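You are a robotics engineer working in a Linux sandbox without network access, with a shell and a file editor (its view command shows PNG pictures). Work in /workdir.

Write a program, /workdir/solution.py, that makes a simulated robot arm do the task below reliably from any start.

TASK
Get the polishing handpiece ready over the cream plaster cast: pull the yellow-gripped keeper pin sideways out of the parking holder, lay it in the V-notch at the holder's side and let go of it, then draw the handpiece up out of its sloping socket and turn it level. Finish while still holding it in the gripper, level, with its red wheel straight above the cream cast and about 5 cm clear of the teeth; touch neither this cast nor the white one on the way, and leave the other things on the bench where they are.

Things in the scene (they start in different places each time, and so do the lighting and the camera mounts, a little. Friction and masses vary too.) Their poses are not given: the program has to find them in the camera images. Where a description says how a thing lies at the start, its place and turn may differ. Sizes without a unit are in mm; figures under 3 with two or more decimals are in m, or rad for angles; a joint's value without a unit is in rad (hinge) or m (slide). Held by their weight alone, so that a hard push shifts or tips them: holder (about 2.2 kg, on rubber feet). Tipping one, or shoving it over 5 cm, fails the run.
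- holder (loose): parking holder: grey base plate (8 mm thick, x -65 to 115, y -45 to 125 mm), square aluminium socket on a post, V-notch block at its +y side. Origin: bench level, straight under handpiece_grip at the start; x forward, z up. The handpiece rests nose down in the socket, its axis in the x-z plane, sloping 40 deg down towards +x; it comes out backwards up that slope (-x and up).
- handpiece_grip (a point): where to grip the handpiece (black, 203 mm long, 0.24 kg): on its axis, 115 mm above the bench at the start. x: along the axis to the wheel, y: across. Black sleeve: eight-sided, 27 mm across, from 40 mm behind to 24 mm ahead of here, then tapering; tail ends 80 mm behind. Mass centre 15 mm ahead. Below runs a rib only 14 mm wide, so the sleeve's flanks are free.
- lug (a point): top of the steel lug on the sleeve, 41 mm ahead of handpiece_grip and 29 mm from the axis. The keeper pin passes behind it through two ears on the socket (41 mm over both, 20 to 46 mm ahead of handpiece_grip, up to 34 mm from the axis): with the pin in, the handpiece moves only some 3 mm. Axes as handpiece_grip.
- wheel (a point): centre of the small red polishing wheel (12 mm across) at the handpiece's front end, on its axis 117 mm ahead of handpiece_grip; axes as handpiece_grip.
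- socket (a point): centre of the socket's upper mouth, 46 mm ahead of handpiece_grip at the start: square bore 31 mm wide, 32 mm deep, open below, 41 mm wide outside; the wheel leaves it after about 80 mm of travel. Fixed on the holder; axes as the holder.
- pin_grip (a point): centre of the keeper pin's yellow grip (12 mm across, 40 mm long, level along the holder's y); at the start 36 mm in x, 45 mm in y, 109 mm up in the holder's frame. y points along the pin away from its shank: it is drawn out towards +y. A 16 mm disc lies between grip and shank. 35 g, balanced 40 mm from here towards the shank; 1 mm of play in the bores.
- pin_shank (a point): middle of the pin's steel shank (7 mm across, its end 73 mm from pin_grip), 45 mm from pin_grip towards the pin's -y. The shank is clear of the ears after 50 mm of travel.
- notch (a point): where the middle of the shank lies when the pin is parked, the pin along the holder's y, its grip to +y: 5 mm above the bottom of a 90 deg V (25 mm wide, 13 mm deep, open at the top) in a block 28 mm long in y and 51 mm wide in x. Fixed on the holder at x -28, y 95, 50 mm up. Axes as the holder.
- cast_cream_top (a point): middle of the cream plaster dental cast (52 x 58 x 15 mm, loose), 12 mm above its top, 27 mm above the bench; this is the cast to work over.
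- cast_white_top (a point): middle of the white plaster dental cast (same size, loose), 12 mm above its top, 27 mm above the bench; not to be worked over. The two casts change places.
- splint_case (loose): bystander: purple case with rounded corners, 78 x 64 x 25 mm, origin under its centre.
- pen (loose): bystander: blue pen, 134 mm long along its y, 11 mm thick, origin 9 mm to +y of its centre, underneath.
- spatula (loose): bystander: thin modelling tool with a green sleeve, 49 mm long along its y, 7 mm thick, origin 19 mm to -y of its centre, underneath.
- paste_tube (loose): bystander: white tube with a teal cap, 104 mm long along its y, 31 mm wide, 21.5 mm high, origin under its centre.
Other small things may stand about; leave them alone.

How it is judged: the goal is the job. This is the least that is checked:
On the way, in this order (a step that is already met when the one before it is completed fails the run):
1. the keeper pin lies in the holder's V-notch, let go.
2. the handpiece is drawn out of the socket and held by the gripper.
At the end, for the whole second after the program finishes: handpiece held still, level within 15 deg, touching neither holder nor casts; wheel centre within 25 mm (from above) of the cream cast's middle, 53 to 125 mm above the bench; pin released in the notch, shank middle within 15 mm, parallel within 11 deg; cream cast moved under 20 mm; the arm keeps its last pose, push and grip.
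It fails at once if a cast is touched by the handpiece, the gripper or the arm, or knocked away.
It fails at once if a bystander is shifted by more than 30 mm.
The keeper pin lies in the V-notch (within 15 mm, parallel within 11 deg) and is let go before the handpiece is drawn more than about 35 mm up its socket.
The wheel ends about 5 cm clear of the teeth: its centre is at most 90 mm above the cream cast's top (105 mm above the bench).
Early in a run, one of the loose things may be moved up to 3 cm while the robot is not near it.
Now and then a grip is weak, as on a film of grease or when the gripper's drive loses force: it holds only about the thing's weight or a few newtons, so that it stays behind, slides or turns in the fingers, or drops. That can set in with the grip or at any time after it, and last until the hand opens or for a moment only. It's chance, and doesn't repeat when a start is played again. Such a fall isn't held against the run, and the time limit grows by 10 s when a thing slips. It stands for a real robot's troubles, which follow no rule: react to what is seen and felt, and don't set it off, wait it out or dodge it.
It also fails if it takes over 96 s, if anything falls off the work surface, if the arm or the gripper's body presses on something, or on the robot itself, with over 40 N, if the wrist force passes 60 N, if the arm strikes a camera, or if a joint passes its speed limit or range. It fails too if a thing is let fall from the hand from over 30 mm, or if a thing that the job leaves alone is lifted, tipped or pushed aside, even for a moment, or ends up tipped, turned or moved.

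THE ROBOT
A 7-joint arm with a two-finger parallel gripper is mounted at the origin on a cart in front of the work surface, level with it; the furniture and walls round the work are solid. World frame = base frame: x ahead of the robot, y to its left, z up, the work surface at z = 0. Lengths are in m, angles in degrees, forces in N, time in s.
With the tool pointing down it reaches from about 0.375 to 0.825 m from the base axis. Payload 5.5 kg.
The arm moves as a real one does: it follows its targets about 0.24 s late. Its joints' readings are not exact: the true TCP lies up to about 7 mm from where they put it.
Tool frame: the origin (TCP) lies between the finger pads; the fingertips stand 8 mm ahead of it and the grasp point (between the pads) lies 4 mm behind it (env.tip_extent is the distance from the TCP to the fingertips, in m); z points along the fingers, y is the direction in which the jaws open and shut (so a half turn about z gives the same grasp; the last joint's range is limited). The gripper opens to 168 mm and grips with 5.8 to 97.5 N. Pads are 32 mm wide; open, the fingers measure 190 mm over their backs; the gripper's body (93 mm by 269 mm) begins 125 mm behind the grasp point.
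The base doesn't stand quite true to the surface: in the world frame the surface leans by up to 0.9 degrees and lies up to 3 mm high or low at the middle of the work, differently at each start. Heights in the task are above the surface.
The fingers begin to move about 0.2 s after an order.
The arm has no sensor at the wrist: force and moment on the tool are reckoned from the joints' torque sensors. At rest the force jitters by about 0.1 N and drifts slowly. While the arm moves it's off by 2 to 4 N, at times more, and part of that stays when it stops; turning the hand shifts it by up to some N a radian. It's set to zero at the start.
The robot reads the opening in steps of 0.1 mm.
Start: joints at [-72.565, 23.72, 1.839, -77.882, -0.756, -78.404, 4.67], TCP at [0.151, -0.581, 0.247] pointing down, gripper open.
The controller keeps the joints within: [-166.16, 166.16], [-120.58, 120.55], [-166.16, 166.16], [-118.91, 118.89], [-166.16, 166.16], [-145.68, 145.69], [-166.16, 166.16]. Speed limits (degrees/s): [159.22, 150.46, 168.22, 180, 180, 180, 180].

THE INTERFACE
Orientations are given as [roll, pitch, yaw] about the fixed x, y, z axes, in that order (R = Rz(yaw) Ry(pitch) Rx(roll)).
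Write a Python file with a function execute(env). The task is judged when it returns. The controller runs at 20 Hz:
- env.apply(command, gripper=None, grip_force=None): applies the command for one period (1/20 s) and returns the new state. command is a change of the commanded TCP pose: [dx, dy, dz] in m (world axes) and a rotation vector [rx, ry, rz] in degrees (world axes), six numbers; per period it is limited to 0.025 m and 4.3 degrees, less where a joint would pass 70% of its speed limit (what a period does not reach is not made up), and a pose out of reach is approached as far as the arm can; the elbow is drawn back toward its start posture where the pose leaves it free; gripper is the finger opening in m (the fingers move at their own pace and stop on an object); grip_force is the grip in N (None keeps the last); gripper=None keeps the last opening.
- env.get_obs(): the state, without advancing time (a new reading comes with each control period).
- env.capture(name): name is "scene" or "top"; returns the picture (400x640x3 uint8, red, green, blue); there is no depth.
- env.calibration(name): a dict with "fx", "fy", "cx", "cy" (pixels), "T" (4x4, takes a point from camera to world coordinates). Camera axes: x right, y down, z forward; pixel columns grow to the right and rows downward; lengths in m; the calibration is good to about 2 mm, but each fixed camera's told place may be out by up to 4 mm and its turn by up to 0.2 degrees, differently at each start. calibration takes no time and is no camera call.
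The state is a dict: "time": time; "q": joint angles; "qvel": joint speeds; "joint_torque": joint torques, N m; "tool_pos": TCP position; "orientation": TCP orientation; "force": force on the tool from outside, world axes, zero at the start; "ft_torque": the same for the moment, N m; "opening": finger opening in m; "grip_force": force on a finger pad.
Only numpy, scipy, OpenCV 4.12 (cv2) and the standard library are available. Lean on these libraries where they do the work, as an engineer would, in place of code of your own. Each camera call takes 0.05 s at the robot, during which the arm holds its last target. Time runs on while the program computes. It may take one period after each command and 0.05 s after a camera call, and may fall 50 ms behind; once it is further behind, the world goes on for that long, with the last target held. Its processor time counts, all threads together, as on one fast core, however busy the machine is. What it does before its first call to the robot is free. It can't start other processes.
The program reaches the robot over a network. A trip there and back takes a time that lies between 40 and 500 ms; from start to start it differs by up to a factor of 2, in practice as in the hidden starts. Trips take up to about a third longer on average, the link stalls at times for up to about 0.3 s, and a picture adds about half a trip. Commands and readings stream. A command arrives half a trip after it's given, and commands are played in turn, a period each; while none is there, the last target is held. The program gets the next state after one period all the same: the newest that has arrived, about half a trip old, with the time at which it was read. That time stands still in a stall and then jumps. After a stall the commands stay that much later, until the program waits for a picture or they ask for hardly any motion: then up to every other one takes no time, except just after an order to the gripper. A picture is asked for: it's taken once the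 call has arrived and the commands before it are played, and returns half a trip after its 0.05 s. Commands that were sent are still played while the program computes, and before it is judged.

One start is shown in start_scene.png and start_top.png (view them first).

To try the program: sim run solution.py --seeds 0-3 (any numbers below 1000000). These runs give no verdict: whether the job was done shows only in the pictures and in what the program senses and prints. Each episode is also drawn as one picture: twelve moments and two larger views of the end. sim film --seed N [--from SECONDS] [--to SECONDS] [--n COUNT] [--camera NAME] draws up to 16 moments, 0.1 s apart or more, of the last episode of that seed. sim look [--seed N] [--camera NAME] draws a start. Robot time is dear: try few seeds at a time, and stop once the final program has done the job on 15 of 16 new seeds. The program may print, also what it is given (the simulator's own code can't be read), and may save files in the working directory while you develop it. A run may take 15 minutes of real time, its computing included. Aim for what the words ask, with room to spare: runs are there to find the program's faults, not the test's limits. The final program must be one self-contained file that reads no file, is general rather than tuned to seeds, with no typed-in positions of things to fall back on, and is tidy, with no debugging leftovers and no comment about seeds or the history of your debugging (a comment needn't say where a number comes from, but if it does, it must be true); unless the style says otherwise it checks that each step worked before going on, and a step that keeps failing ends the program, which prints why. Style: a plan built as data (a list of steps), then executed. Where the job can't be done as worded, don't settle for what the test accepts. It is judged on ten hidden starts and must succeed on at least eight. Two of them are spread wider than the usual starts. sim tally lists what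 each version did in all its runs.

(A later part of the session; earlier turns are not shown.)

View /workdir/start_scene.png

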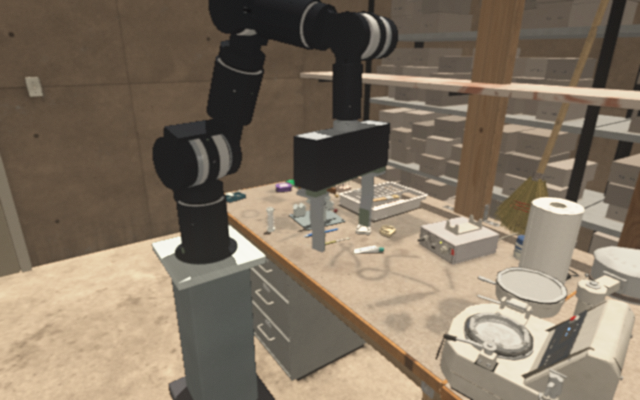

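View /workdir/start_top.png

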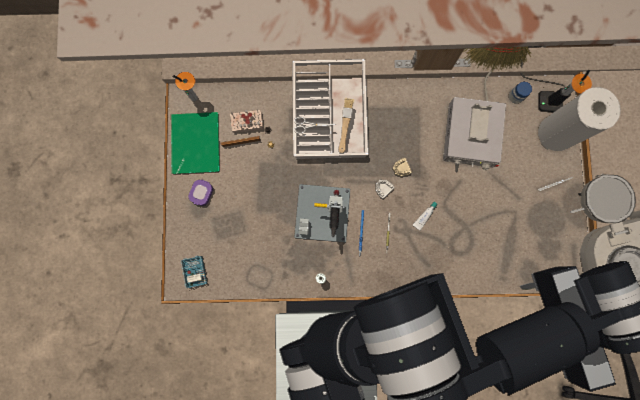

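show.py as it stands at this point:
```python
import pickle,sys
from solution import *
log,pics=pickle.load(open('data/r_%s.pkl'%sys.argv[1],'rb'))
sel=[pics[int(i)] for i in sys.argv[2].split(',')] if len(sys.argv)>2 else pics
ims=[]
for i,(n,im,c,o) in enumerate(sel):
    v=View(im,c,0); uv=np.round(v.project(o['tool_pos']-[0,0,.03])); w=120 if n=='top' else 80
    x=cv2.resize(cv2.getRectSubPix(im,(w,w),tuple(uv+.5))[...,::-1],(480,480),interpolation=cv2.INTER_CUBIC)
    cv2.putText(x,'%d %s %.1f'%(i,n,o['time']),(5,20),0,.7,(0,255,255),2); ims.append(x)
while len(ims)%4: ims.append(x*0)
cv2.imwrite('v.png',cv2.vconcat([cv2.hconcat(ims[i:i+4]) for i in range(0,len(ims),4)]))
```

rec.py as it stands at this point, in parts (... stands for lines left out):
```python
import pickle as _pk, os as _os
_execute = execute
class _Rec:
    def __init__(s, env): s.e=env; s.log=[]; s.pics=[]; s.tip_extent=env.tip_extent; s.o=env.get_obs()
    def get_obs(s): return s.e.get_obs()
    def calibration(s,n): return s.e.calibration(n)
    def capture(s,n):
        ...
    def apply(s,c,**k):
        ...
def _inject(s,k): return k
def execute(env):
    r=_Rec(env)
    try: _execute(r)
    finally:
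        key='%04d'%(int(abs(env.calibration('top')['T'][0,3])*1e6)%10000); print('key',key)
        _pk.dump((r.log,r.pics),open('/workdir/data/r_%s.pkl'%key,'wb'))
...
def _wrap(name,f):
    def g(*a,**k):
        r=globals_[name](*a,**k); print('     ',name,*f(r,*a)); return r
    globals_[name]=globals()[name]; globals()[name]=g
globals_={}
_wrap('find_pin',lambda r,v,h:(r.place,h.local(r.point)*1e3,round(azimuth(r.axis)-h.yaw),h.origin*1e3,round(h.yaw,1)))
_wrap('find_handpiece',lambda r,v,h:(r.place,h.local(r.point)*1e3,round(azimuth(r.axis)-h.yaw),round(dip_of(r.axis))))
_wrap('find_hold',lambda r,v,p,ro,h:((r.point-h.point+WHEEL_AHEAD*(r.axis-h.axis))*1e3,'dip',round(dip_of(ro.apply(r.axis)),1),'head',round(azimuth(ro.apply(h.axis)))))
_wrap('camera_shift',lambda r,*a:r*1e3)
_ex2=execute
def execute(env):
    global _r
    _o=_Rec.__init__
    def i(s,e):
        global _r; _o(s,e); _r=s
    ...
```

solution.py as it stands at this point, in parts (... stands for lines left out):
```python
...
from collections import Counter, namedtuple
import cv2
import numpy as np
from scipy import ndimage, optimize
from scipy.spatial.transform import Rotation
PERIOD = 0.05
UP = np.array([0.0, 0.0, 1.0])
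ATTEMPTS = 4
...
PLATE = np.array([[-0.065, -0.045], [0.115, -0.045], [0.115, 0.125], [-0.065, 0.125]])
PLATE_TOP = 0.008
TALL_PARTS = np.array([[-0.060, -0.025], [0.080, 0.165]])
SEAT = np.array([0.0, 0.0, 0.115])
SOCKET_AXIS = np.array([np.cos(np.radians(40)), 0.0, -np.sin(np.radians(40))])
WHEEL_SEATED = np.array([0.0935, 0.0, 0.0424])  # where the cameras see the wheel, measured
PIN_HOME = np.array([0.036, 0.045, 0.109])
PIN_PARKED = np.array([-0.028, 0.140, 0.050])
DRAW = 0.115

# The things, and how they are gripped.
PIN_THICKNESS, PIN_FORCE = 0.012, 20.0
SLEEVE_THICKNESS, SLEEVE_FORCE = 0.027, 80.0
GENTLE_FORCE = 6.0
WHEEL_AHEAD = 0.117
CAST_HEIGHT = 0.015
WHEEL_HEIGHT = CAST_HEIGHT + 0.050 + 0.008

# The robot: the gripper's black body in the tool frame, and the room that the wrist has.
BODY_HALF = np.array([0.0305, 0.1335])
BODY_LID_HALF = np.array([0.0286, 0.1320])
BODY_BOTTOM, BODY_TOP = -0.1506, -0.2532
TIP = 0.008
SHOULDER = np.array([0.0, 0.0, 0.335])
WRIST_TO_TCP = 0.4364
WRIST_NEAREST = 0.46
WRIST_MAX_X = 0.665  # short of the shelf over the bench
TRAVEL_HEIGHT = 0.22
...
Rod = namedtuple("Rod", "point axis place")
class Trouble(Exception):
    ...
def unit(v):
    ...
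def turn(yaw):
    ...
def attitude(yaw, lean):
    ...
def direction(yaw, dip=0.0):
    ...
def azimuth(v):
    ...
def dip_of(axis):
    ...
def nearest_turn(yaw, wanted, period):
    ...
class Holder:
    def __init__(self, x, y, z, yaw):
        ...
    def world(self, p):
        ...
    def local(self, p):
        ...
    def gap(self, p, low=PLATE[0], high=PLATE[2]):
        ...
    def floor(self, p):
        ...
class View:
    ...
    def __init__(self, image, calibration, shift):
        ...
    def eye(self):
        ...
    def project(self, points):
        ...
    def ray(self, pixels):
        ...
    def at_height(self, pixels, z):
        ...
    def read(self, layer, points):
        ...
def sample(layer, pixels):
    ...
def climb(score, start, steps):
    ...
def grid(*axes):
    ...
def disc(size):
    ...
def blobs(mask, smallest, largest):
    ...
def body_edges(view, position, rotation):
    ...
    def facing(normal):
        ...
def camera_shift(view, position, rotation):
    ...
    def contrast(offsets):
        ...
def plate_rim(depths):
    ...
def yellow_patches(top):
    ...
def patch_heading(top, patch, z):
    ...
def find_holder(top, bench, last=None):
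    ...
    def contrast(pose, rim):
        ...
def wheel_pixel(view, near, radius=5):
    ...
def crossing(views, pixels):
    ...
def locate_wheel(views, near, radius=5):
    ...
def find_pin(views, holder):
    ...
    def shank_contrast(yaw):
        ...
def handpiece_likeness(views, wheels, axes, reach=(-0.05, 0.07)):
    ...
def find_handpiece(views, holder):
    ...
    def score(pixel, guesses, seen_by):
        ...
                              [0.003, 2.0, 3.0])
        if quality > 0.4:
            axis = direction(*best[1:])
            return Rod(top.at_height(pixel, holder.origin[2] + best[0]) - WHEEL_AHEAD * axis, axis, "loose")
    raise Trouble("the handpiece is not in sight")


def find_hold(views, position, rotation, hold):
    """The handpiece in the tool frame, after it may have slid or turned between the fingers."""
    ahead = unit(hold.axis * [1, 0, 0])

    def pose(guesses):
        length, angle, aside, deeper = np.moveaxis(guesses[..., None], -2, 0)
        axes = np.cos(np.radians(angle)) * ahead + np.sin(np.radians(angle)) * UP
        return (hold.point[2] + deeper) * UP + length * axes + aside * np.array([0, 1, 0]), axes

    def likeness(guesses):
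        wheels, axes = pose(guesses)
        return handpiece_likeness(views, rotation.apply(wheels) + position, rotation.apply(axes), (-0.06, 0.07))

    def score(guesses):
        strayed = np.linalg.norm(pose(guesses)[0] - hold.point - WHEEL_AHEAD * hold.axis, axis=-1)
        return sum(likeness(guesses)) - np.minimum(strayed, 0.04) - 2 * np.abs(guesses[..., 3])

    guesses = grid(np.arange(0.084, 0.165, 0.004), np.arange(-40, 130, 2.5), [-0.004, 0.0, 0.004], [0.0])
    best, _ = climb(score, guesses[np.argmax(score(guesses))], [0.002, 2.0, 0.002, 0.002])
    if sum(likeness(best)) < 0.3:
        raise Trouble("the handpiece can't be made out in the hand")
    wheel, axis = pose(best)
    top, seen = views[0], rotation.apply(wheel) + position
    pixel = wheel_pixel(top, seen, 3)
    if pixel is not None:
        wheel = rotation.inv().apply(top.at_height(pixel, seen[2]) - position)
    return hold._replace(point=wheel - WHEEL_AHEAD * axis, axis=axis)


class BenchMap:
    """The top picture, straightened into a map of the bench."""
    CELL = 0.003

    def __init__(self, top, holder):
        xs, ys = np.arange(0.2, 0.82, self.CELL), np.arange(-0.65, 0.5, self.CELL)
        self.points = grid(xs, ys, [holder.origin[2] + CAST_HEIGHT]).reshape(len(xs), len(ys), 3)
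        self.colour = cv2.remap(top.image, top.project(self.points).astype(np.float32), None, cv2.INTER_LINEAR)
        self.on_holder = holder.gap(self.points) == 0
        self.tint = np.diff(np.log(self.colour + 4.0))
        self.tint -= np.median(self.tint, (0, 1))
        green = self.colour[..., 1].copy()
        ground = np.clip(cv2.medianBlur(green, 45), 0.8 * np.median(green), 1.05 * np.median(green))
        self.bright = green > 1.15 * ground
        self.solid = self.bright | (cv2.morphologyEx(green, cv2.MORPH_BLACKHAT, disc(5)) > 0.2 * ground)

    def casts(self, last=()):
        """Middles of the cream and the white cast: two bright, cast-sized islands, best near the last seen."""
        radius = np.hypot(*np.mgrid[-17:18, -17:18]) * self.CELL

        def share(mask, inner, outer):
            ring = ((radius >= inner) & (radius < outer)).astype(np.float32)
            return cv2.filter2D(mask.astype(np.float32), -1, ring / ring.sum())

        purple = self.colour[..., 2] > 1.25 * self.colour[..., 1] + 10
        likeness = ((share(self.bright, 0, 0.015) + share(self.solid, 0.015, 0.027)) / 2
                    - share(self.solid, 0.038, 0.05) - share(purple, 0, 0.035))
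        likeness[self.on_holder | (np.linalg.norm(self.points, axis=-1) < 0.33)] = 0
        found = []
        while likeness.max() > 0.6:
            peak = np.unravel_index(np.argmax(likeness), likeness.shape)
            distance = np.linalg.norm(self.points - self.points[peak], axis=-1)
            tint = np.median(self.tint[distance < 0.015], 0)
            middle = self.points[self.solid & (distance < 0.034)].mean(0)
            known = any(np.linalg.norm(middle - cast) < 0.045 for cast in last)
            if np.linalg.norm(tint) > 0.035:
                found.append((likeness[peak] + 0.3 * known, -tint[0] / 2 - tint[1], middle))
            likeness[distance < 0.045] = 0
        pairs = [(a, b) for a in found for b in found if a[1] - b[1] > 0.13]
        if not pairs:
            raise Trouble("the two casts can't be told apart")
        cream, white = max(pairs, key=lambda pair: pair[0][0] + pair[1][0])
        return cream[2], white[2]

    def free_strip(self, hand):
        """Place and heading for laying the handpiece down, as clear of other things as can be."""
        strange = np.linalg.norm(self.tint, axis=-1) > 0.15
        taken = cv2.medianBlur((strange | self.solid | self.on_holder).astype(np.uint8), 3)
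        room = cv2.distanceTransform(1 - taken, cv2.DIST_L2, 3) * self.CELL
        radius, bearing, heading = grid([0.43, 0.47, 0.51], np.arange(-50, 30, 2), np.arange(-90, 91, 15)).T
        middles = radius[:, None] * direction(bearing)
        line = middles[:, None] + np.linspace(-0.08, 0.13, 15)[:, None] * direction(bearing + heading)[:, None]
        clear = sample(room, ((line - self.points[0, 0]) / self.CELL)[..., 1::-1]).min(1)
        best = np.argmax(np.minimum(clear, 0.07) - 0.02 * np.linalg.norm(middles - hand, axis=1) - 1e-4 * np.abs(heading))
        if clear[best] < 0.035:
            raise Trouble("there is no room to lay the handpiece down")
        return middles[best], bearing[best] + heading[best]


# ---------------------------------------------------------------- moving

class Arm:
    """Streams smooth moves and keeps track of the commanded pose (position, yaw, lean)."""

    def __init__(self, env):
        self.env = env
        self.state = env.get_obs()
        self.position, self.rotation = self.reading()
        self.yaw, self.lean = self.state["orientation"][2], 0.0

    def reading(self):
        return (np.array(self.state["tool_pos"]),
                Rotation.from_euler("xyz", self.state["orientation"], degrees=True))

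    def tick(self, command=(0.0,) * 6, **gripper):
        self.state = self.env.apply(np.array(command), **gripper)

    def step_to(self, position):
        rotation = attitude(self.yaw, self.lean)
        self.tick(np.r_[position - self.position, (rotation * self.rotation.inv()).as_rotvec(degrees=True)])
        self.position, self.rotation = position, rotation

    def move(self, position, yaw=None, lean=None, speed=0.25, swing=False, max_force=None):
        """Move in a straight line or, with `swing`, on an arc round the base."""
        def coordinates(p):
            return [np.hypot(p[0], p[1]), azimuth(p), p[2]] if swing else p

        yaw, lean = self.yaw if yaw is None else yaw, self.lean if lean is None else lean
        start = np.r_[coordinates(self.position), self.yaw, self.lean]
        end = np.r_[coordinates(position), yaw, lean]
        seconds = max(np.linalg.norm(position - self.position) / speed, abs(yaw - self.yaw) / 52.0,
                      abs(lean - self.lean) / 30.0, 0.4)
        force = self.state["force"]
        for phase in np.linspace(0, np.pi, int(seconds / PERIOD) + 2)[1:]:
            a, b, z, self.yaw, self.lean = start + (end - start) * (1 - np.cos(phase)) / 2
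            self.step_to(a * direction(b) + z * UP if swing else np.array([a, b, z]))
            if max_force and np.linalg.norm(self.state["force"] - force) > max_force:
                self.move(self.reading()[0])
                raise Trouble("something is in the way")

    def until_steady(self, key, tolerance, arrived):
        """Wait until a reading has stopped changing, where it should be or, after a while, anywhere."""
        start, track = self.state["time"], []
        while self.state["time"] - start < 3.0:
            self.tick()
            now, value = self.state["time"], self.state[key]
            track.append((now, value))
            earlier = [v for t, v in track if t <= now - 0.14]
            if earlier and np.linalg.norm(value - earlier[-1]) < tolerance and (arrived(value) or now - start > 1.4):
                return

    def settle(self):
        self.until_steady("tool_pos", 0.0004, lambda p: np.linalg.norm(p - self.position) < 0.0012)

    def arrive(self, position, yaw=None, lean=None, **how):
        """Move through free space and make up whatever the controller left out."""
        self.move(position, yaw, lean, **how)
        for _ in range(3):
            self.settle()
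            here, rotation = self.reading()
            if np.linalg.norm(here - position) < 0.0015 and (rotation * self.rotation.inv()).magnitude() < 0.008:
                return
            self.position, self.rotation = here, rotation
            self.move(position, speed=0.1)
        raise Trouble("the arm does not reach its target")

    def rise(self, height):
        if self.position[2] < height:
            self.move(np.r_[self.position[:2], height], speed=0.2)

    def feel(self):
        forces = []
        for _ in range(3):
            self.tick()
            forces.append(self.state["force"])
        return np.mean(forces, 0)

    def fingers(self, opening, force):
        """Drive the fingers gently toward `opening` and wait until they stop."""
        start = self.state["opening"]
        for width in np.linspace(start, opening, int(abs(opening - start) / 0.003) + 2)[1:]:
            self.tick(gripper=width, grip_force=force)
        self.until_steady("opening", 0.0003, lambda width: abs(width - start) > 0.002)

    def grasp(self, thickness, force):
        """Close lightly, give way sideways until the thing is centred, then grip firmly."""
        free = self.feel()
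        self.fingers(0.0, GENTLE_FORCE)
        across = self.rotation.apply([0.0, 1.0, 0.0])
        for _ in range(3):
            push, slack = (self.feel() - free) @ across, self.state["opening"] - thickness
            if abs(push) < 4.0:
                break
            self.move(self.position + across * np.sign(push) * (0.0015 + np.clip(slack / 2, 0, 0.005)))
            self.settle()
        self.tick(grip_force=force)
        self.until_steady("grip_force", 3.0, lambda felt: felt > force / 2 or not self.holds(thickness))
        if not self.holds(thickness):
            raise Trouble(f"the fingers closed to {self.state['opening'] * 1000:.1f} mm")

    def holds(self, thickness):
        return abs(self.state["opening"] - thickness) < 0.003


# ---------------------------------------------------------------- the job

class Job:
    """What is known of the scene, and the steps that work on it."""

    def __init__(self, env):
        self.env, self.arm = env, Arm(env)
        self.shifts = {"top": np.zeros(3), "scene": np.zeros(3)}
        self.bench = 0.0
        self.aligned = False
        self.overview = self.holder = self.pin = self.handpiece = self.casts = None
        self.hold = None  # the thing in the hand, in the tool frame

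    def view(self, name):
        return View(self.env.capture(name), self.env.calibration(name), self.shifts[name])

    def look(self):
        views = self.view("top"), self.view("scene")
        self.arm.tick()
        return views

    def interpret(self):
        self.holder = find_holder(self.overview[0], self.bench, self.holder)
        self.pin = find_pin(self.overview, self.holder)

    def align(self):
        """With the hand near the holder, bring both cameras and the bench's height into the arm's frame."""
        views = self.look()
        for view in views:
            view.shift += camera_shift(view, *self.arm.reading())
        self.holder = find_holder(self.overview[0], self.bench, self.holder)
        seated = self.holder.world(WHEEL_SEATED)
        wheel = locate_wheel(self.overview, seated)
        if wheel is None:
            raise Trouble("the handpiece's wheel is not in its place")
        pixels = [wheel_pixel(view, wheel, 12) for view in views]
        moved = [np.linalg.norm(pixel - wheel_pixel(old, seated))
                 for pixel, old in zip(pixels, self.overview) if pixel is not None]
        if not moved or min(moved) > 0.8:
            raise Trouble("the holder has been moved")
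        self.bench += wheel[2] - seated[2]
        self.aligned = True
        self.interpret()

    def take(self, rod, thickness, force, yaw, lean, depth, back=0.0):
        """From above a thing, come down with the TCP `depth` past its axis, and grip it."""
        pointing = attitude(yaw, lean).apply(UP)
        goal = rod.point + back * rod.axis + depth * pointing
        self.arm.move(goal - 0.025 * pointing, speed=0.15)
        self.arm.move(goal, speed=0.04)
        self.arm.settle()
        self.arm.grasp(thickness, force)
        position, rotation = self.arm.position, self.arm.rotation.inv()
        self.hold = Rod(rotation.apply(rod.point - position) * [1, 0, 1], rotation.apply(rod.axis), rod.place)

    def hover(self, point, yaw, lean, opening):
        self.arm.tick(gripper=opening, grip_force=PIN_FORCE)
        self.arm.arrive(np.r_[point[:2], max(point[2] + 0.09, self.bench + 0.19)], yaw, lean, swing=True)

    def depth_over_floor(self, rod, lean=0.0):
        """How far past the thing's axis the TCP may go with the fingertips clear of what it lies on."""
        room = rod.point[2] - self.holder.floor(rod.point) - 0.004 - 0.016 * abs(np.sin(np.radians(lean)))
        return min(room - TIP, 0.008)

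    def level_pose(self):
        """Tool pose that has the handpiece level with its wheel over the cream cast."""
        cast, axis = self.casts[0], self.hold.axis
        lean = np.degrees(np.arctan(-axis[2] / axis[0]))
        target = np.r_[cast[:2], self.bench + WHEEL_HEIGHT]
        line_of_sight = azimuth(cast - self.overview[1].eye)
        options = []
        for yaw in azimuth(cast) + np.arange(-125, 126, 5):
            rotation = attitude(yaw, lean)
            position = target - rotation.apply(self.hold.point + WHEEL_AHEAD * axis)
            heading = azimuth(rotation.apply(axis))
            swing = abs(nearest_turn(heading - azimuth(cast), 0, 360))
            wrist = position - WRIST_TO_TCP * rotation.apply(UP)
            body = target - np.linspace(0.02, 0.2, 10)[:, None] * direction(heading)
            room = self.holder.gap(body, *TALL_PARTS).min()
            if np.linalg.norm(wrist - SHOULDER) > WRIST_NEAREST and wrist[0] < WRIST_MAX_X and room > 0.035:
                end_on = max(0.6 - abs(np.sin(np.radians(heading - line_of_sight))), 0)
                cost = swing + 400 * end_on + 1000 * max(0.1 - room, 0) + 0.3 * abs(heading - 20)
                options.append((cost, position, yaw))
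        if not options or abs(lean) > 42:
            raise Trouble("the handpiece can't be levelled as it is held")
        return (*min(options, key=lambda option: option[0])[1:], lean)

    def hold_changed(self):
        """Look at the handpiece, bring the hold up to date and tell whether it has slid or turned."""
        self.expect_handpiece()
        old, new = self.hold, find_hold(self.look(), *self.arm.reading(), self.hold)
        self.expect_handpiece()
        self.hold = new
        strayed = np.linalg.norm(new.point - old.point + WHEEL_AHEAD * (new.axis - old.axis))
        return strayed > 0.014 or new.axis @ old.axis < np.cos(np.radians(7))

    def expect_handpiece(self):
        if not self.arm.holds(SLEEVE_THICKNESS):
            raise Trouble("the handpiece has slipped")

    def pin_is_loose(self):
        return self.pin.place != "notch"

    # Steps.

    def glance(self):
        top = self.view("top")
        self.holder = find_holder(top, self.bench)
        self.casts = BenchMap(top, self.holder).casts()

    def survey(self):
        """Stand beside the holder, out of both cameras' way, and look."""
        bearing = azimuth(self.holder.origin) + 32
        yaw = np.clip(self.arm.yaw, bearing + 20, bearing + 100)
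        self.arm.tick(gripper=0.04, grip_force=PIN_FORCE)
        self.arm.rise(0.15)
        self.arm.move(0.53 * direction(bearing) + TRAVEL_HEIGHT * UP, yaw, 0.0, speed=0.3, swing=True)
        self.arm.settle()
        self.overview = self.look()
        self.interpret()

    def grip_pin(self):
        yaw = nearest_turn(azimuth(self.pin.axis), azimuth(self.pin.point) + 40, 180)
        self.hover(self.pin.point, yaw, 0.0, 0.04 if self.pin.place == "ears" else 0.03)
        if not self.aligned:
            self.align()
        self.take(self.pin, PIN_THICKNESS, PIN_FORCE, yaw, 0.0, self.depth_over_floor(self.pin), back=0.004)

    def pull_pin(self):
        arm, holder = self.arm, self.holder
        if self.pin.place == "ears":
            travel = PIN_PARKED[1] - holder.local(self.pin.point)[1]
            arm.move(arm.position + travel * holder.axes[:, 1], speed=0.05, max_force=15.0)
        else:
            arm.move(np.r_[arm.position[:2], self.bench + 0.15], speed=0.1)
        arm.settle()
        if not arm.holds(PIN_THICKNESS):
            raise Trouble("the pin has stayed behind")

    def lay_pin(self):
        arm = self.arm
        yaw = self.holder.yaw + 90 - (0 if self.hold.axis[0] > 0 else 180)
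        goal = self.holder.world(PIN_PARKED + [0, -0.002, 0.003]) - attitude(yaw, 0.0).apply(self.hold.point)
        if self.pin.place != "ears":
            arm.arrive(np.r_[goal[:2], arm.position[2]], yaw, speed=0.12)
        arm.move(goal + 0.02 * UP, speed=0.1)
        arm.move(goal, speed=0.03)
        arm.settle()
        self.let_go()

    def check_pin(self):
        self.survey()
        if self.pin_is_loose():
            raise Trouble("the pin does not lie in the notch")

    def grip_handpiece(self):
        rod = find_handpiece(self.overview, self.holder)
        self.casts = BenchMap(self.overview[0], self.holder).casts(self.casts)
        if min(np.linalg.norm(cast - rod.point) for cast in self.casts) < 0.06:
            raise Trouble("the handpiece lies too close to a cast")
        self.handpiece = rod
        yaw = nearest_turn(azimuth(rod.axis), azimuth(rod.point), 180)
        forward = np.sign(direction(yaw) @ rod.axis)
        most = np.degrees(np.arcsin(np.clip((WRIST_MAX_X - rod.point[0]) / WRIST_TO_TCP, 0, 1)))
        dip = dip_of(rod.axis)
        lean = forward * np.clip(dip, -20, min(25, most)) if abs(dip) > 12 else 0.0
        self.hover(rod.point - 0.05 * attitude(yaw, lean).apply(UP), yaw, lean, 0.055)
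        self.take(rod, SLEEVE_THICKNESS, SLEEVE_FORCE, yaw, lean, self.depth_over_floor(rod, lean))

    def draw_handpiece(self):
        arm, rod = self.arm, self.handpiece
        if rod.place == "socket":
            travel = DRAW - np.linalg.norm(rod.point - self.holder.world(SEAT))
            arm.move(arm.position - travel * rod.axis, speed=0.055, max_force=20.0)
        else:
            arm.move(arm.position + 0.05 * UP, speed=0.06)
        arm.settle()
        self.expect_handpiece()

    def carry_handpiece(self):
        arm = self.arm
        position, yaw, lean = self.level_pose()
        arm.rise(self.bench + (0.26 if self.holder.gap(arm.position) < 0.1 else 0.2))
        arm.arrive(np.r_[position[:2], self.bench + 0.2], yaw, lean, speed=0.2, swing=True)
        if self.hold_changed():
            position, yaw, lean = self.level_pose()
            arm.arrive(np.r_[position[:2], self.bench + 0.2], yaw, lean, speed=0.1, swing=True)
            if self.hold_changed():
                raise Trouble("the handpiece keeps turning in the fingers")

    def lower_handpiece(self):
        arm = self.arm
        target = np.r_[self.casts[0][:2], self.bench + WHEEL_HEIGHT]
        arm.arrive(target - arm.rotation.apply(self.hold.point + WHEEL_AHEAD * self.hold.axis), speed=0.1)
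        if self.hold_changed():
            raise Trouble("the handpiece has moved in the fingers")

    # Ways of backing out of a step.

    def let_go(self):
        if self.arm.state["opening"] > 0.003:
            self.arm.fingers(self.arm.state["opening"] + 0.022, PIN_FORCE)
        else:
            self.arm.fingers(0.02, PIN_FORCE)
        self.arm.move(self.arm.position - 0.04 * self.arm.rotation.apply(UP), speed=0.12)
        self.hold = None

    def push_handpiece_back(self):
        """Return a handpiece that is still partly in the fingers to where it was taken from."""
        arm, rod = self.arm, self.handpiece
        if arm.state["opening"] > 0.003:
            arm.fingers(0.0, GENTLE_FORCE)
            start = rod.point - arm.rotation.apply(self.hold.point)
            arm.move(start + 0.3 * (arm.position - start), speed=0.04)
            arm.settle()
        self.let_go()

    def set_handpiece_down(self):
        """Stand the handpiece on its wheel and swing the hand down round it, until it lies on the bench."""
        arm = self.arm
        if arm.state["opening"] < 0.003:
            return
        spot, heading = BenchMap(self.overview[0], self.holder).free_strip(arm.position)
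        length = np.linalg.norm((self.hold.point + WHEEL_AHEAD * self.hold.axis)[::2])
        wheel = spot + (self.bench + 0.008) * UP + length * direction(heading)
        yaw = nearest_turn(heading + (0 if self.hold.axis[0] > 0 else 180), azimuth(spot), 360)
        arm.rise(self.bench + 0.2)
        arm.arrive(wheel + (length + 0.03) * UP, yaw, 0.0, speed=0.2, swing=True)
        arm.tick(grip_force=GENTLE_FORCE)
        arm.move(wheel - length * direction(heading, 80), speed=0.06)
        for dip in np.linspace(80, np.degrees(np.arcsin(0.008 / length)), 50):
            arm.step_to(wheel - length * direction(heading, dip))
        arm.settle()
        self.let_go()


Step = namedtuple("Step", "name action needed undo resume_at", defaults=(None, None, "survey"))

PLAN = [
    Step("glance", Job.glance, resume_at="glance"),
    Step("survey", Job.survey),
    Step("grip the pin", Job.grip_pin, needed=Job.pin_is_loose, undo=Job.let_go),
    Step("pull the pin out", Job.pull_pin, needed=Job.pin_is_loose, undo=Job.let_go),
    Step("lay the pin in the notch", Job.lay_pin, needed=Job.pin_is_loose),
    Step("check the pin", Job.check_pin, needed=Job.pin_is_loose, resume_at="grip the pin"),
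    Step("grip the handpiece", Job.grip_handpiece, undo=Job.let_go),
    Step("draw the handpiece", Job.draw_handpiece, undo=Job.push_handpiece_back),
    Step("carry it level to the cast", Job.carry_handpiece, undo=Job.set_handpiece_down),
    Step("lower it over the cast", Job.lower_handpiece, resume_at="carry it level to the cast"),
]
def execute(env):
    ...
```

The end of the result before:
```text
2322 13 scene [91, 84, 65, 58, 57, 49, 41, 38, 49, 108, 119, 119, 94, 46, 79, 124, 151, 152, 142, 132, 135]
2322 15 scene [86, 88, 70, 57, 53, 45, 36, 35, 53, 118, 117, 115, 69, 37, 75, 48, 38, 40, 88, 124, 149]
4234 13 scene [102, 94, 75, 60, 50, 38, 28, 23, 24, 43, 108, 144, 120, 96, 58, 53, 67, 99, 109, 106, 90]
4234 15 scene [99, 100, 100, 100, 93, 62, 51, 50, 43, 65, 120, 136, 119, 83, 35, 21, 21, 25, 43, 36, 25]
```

```bash
cd /workdir; python3 - <<'E'
s=open('solution.py').read()
def rep(a,b):
    global s
    assert s.count(a)==1,(s.count(a),a); s=s.replace(a,b)
def between(a,b,new):
    global s
    s=s[:s.index(a)]+new+s[s.index(b):]
rep("DRAW = 0.115","DRAW = 0.120")
rep("0.012, 20.0","0.012, 18.0")
rep("def find_hold(",'''def sleeve_shows_behind(scene, point, axis):
    """Whether the thick black sleeve still sticks out behind the fingers."""
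    line = point + np.arange(-0.035, 0.07, 0.005)[:, None] * axis
    grey = np.min([scene.read(scene.grey, line + dz * UP) for dz in (-0.003, 0.0, 0.003)], 0)
    return grey[0] < 1.6 * grey.min() + 10


def find_hold(''')
rep('''        self.yaw, self.lean = self.state["orientation"][2], 0.0
''','''        self.yaw, self.lean = self.state["orientation"][2], 0.0
        self.weakest_grip = 0.0
''')
rep('''        self.state = self.env.apply(np.array(command), **gripper)
''','''        self.state = self.env.apply(np.array(command), **gripper)
        self.weakest_grip = min(self.weakest_grip, self.state["grip_force"])
''')
rep('''            raise Trouble(f"the fingers closed to {self.state['opening'] * 1000:.1f} mm")
''','''            raise Trouble(f"the fingers closed to {self.state['opening'] * 1000:.1f} mm")
        self.weakest_grip = self.state["grip_force"]
        if self.weakest_grip < force / 2:
            raise Trouble("the grip is weak")
''')
between("    def draw_handpiece","    def carry_handpiece",'''    def draw_handpiece(self):
        arm, rod = self.arm, self.handpiece
        start = arm.position
        if rod.place == "socket":
            travel = DRAW - np.linalg.norm(rod.point - self.holder.world(SEAT))
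            arm.move(start - travel * rod.axis, speed=0.055, max_force=20.0)
        else:
            arm.move(start + 0.02 * UP, speed=0.04)
        arm.settle()
        self.expect_handpiece()
        if arm.weakest_grip < SLEEVE_FORCE / 2:
            raise Trouble("the grip has given way")
        if rod.place == "socket":
            if not sleeve_shows_behind(self.view("scene"), rod.point + arm.position - start, rod.axis):
                raise Trouble("the handpiece has slid in the fingers")

''')
between("    def push_handpiece_back","    def set_handpiece_down",'''    def put_handpiece_back(self):
        """Retrace the draw with slack fingers, so that a handpiece still between them has not far to fall."""
        arm = self.arm
        way_back = self.handpiece.point - arm.rotation.apply(self.hold.point) - arm.position
        distance = np.linalg.norm(way_back)
        if arm.holds(SLEEVE_THICKNESS):
            arm.tick(gripper=SLEEVE_THICKNESS - 0.001, grip_force=GENTLE_FORCE)
            distance -= 0.008
        else:
            distance -= TAIL_LEAVES_PADS
        if distance > 0:
            arm.move(arm.position + distance * unit(way_back), speed=0.04, max_force=18.0)
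            arm.settle()
        self.let_go()

''')
rep("Job.push_handpiece_back","Job.put_handpiece_back")
rep("WHEEL_AHEAD = 0.117\n","WHEEL_AHEAD = 0.117\nTAIL_LEAVES_PADS = 0.100\n")
open('solution.py','w').write(s)
E
cat > inj_mu.py <<'E'
_c=Job.carry_handpiece
def _carry(job):
    arm=job.arm
    if not hasattr(job,'x'):
        job.x=1
        spot,heading=BenchMap(job.overview[0],job.holder).free_strip(arm.position); print('spot',spot*1e3,heading)
        lean=np.degrees(np.arctan(-job.hold.axis[2]/job.hold.axis[0]))
        arm.rise(.26); arm.arrive(spot+.16*UP,heading,0,swing=True)
        for f in (80,20,10,5.8):
            arm.tick(grip_force=f); arm.until_steady('grip_force',1,lambda v:False)
            print(f,arm.state['opening'],arm.state['grip_force'])
            if job.hold_changed() and f<80: break
        arm.tick(grip_force=80)
        raise Trouble('test')
    _c(job)
PLAN[8]=PLAN[8]._replace(action=_carry)
E
cat solution.py rec.py inj_mu.py > dev.py; sim run dev.py --seeds 8-9
```

```text
seed 8: ran (77.99 s)
  peaks (forces smoothed over 0.04 s; joint_speed as a share of its limit): {'wrist_N': 9.48, 'joint_speed': 0.42}
  printed:
      0.0 s  glance: done
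          find_pin ears [ 37.8  46.  109. ] 90 [481.8 206.7   0. ] 9.8
      6.3 s  survey: done
          camera_shift 1.708067053393908 7.70610062292254 1.9914932177187428
          camera_shift -4.081071664378322 3.0885245755531976 3.953013645136838
          find_pin ears [ 37.8  46.  109. ] 90 [483.7 214.7   0.5] 9.9
     15.2 s  grip the pin: done
     17.9 s  pull the pin out: done
     21.7 s  lay the pin in the notch: done
          find_pin notch [-27.4 139.3  50. ] 90 [483.6 214.8   0.5] 9.7
     25.1 s  check the pin: done
          find_handpiece socket [  0.   0. 115.] 0 40
     32.6 s  grip the handpiece: done
     35.5 s  draw the handpiece: done
    spot [423.5  74.7  -0. ] 10.0
    80 0.026934 79.9994722707197
          find_hold [ 4.7 -1.4  1. ] dip 15.3 head 10
    20 0.027336 19.9995569314342
          find_hold [0.1 0.  0.2] dip 15.1 head 10
    10 0.027336 9.999485017033294
          find_hold [-0.2 -0.1 -0.1] dip 15.4 head 10
    5.8 0.027336 5.7997207751031965
          find_hold [-0.2 -0.  -0.2] dip 15.2 head 10
     48.3 s  carry it level to the cast: test
          find_pin notch [-27.5 138.8  50. ] 90 [483.6 214.9   0.5] 9.7
     60.2 s  survey: done
          find_handpiece loose [ -82.9 -128.4   10.6] 1 -3
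     67.1 s  grip the handpiece: done
     68.4 s  draw the handpiece: done
          find_hold [-0.  -3.7 -1.3] dip 2.2 head -14
     72.8 s  carry it level to the cast: done
          find_hold [-1.8  5.1 -1.7] dip 2.6 head -14
     76.4 s  lower it over the cast: done
    key 7162
    qmax [ 72.6  42.7  32.2 117.3   9.9 109.4  74.1]
seed 9: stopped at 96.01 s: out of time (96.01 s, 0.05 s of it while the program computed)
  peaks (forces smoothed over 0.04 s; joint_speed as a share of its limit): {'wrist_N': 35.17, 'joint_speed': 0.49}
  printed:
      0.0 s  glance: done
          find_pin ears [ 38.2  46.8 109. ] 90 [446.9 129.2   0. ] 9.3
      6.2 s  survey: done
          camera_shift -3.093118919784171 5.992537336708348 0.4564416409220673
          camera_shift -0.7651735761535772 0.5483046730525576 0.49204344795997224
          find_pin ears [ 38.2  46.7 109. ] 90 [444.  135.4  -1.1] 9.3
     16.7 s  grip the pin: done
     19.6 s  pull the pin out: done
     23.4 s  lay the pin in the notch: done
          find_pin notch [-27.6 138.5  50. ] 90 [444.  135.5  -1.1] 9.2
     26.9 s  check the pin: done
          find_handpiece socket [  0.   0. 115.] 0 40
     34.6 s  grip the handpiece: done
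     37.5 s  draw the handpiece: done
    spot [ 327.8 -390.7   -0. ] -50.0
    80 0.026934 80.00010652584024
          find_hold [-3.   0.3 -1.5] dip 14.8 head -50
    20 0.027336 19.99479220365174
          find_hold [-0.1  3.4 -0.7] dip 14.8 head -50
    10 0.027336 9.995480354118627
          find_hold [ 0.1 -0.   0.5] dip 15.4 head -50
    5.8 0.027336 5.798204952443484
          find_hold [-0.1  0.3 -0.4] dip 15.4 head -50
     51.6 s  carry it level to the cast: test
          find_pin notch [-27.4 139.5  50. ] 90 [444.  135.5  -1.1] 9.2
     65.3 s  survey: done
          find_handpiece loose [-199.4 -493.6   11.3] -60 -4
     76.1 s  grip the handpiece: done
     77.5 s  draw the handpiece: done
          find_hold [  4.7 -16.4   2.4] dip 0.7 head -39
          find_hold [-3.4 14.1 -3.5] dip -1.4 head -39
     83.5 s  carry it level to the cast: the handpiece keeps turning in the fingers
    qmax [ 72.6  37.3  31.3 117.7   9.7 104.1  78.7]
seed 8 drawn, picture: /workdir/pics/film_31_8.png
seed 9 drawn, picture: /workdir/pics/film_31_9.png
2 run
```

View /workdir/pics/film_31_9.png

```bash
cd /workdir; sim film --seed 9 --from 70 --to 84 --n 6 --camera top; python3 - <<'E'
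r=open('rec.py').read()
r=r.replace("""    r=_Rec(env)
""","""    r=_Rec(env); key='%04d'%(int(abs(env.calibration('top')['T'][0,3])*1e6)%10000); print('key',key)
""").replace("""        key='%04d'%(int(abs(env.calibration('top')['T'][0,3])*1e6)%10000); print('key',key)
        _pk""","        _pk").replace("lambda r,*a:r*1e3","lambda r,*a:[r*1e3]")
open('rec.py','w').write(r)
E
cat > t6.py <<'E'
import pickle,glob
from solution import *
np.set_printoptions(precision=1,suppress=True)
for k in ('2322','4234','0180','5967','4640','7162'):
    log,pics=pickle.load(open('data/r_%s.pkl'%k,'rb')); print(k)
    for n,im,c,o in pics:
        if n=='top' and o['time']>3:
            try: d=camera_shift(View(im,c,np.zeros(3)),o['tool_pos'],Rotation.from_euler('xyz',o['orientation'],degrees=True))*1e3
            except Trouble as e: d=None
            print('  ',round(o['time']),o['tool_pos']*1e3,o['orientation'][1:],d)
E
python3 t6.py
```

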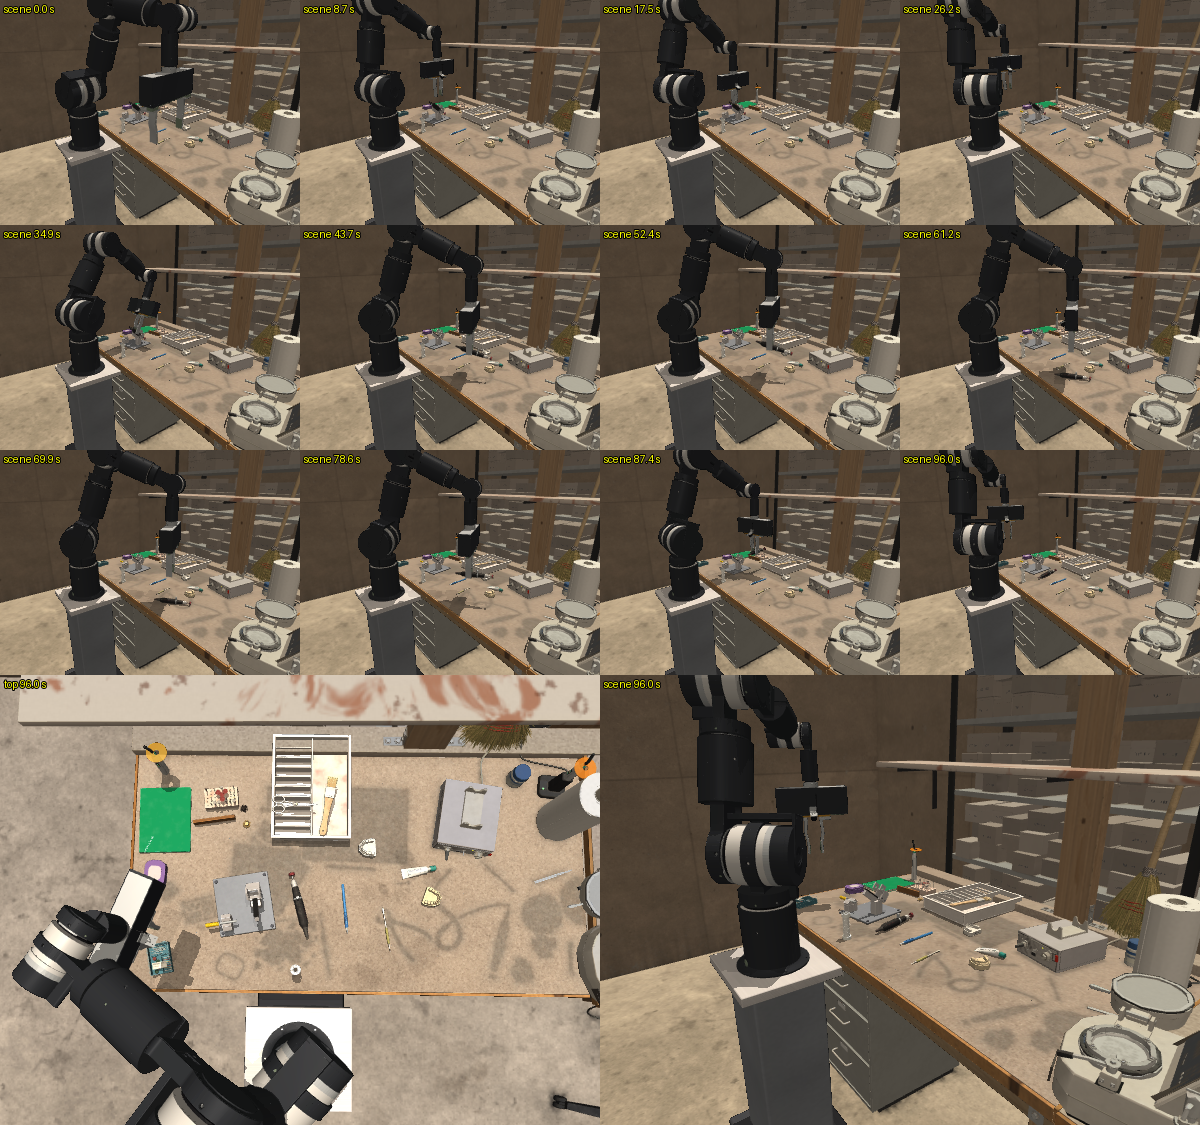

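```text
picture: /workdir/pics/part_1_9.png
2322
   8 [331.4 413.3 220.5] [ -0.1 121.3] [-4.9  5.6  1.9]
   12 [451.6 184.3 197.4] [-0.1 73.2] [-0.3  4.6  0.7]
   22 [482.1 271.1 107.4] [-0.1 73.2] [-1.4  4.6  0.8]
   31 [331.5 413.3 220.5] [ -0.1 121.3] [-4.8  5.7  2. ]
   37 [403.7 147.6 224.1] [ 24.9 -16.8] [-1.3  0.8 -0.1]
   45 [403.7 147.6 114.1] [ 24.9 -16.8] [-1.4  1.1 -0.1]
   49 [322.4 171.7 184.8] [ 25.  -16.9] [-1.2  0.9 -0. ]
   57 [ 484.1 -430.   220.5] [-15.1  32.7] [-0.5  2.7 -1.1]
   61 [ 484.2 -429.8   71.6] [-15.1  32.7] [-0.9  1.7 -0.7]
4234
   8 [347.7 399.8 220.5] [ -0.1 119. ] [1.5 2.7 1. ]
   11 [518.1 210.  193.3] [ -0.1 105.2] [4.8 2.  1.2]
   20 [496.8 299.1 103.2] [ -0.1 105.4] [3.4 2.6 1.1]
   28 [347.7 399.7 220.6] [ -0.1 119. ] [1.5 2.7 1. ]
   35 [496.7 152.5 219.3] [22.3 15.3] [ 5.9 -1.5  1.1]
   42 [496.6 152.4 109.4] [22.3 15.3] [ 6.  -2.   0.9]
   46 [415.2 130.2 180. ] [22.3 15.3] [ 6.1 -2.   0.6]
   52 [ 572.7 -293.9  220. ] [-17.7  47.1] [ 7.  -5.   2.6]
   55 [ 572.6 -293.7   66.8] [-17.7  47.1] [ 3.2 -1.8  0.9]
0180
   5 [380.2 319.  221.4] [-0.2 62.5] [2.3 5.2 1.8]
   10 [493.9 124.2 199.1] [-0.  82.6] [4.2 7.5 1.7]
   23 [386.8 362.7 220.9] [-0.1 82.5] [1.3 6.3 2.2]
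   38 [ 479.4 -253.8  201.5] [-15.   -9.8] [ 2.8 -1.6  0.6]
   41 [ 478.5 -256.4   64. ] [-15.   -9.8] [ 2.4 -0.9  0.4]
5967
   5 [469.6 219.3 220.9] [-0.1 46.2] [1.8 4.3 1.2]
   9 [526.1  -7.4 199. ] [-0.  85.7] [3.6 4.6 0.8]
   23 [473.  239.8 220. ] [ 0.  85.9] [1.6 7.  1.8]
   39 [ 511.9 -326.9  203.6] [-16.   87.6] None
   42 [ 510.8 -329.9   65.6] [-15.9  87.6] None
4640
   5 [404.1 301.3 221.3] [-0.2 58.7] [1.5 3.8 1.2]
   10 [506.7  91.9 199.1] [ 0.1 80.6] [3.1 5.4 1.1]
   25 [410.1 336.2 220.9] [-0.  80.6] [1.  4.9 1.6]
   40 [ 500.4 -268.1  202.2] [-15.  88.] None
   44 [ 498.1 -271.4   64.5] [-15.  88.] None
7162
   5 [290.2 368.6 221.9] [-0.2 75.2] [1.5 5.  1.6]
   11 [511.1 259.3 199.2] [  0. 100.] [1.6 8.5 2.1]
   24 [297.4 438.9 220.1] [ 0.  99.8] [-0.1  5.7  2.2]
   40 [423.4  74.7 159.9] [ 0. 10.] [3.4 2.7 0.5]
   42 [423.5  74.7 160. ] [-0. 10.] [3.5 2.4 0.5]
   45 [423.5  74.8 160. ] [-0. 10.] [3.5 2.8 0.6]
   47 [423.4  74.7 159.9] [ 0. 10.] [3.5 2.4 0.5]
   59 [297. 439. 220.] [ 0. 76.] [0.7 4.7 1.8]
   72 [ 465.3 -116.3  200.6] [  3. -14.] [4.7 1.5 0.6]
   76 [ 463.6 -119.9   72.5] [  3.2 -14.1] [4.7 1.  0.6]
```

View /workdir/pics/part_1_9.png

```bash
cd /workdir; python3 show.py 7162 8,9,18,19,20,21 >/dev/null; cp v.png v1.png; python3 show.py 5967 7,8,9,10; cp v.png v2.png; python3 show.py 0180 7,8,9,10;  python3 -c "
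import cv2; cv2.imwrite('v.png',cv2.vconcat([cv2.imread(f) for f in ('v1.png','v2.png','v.png')]))"
```

View /workdir/v.png

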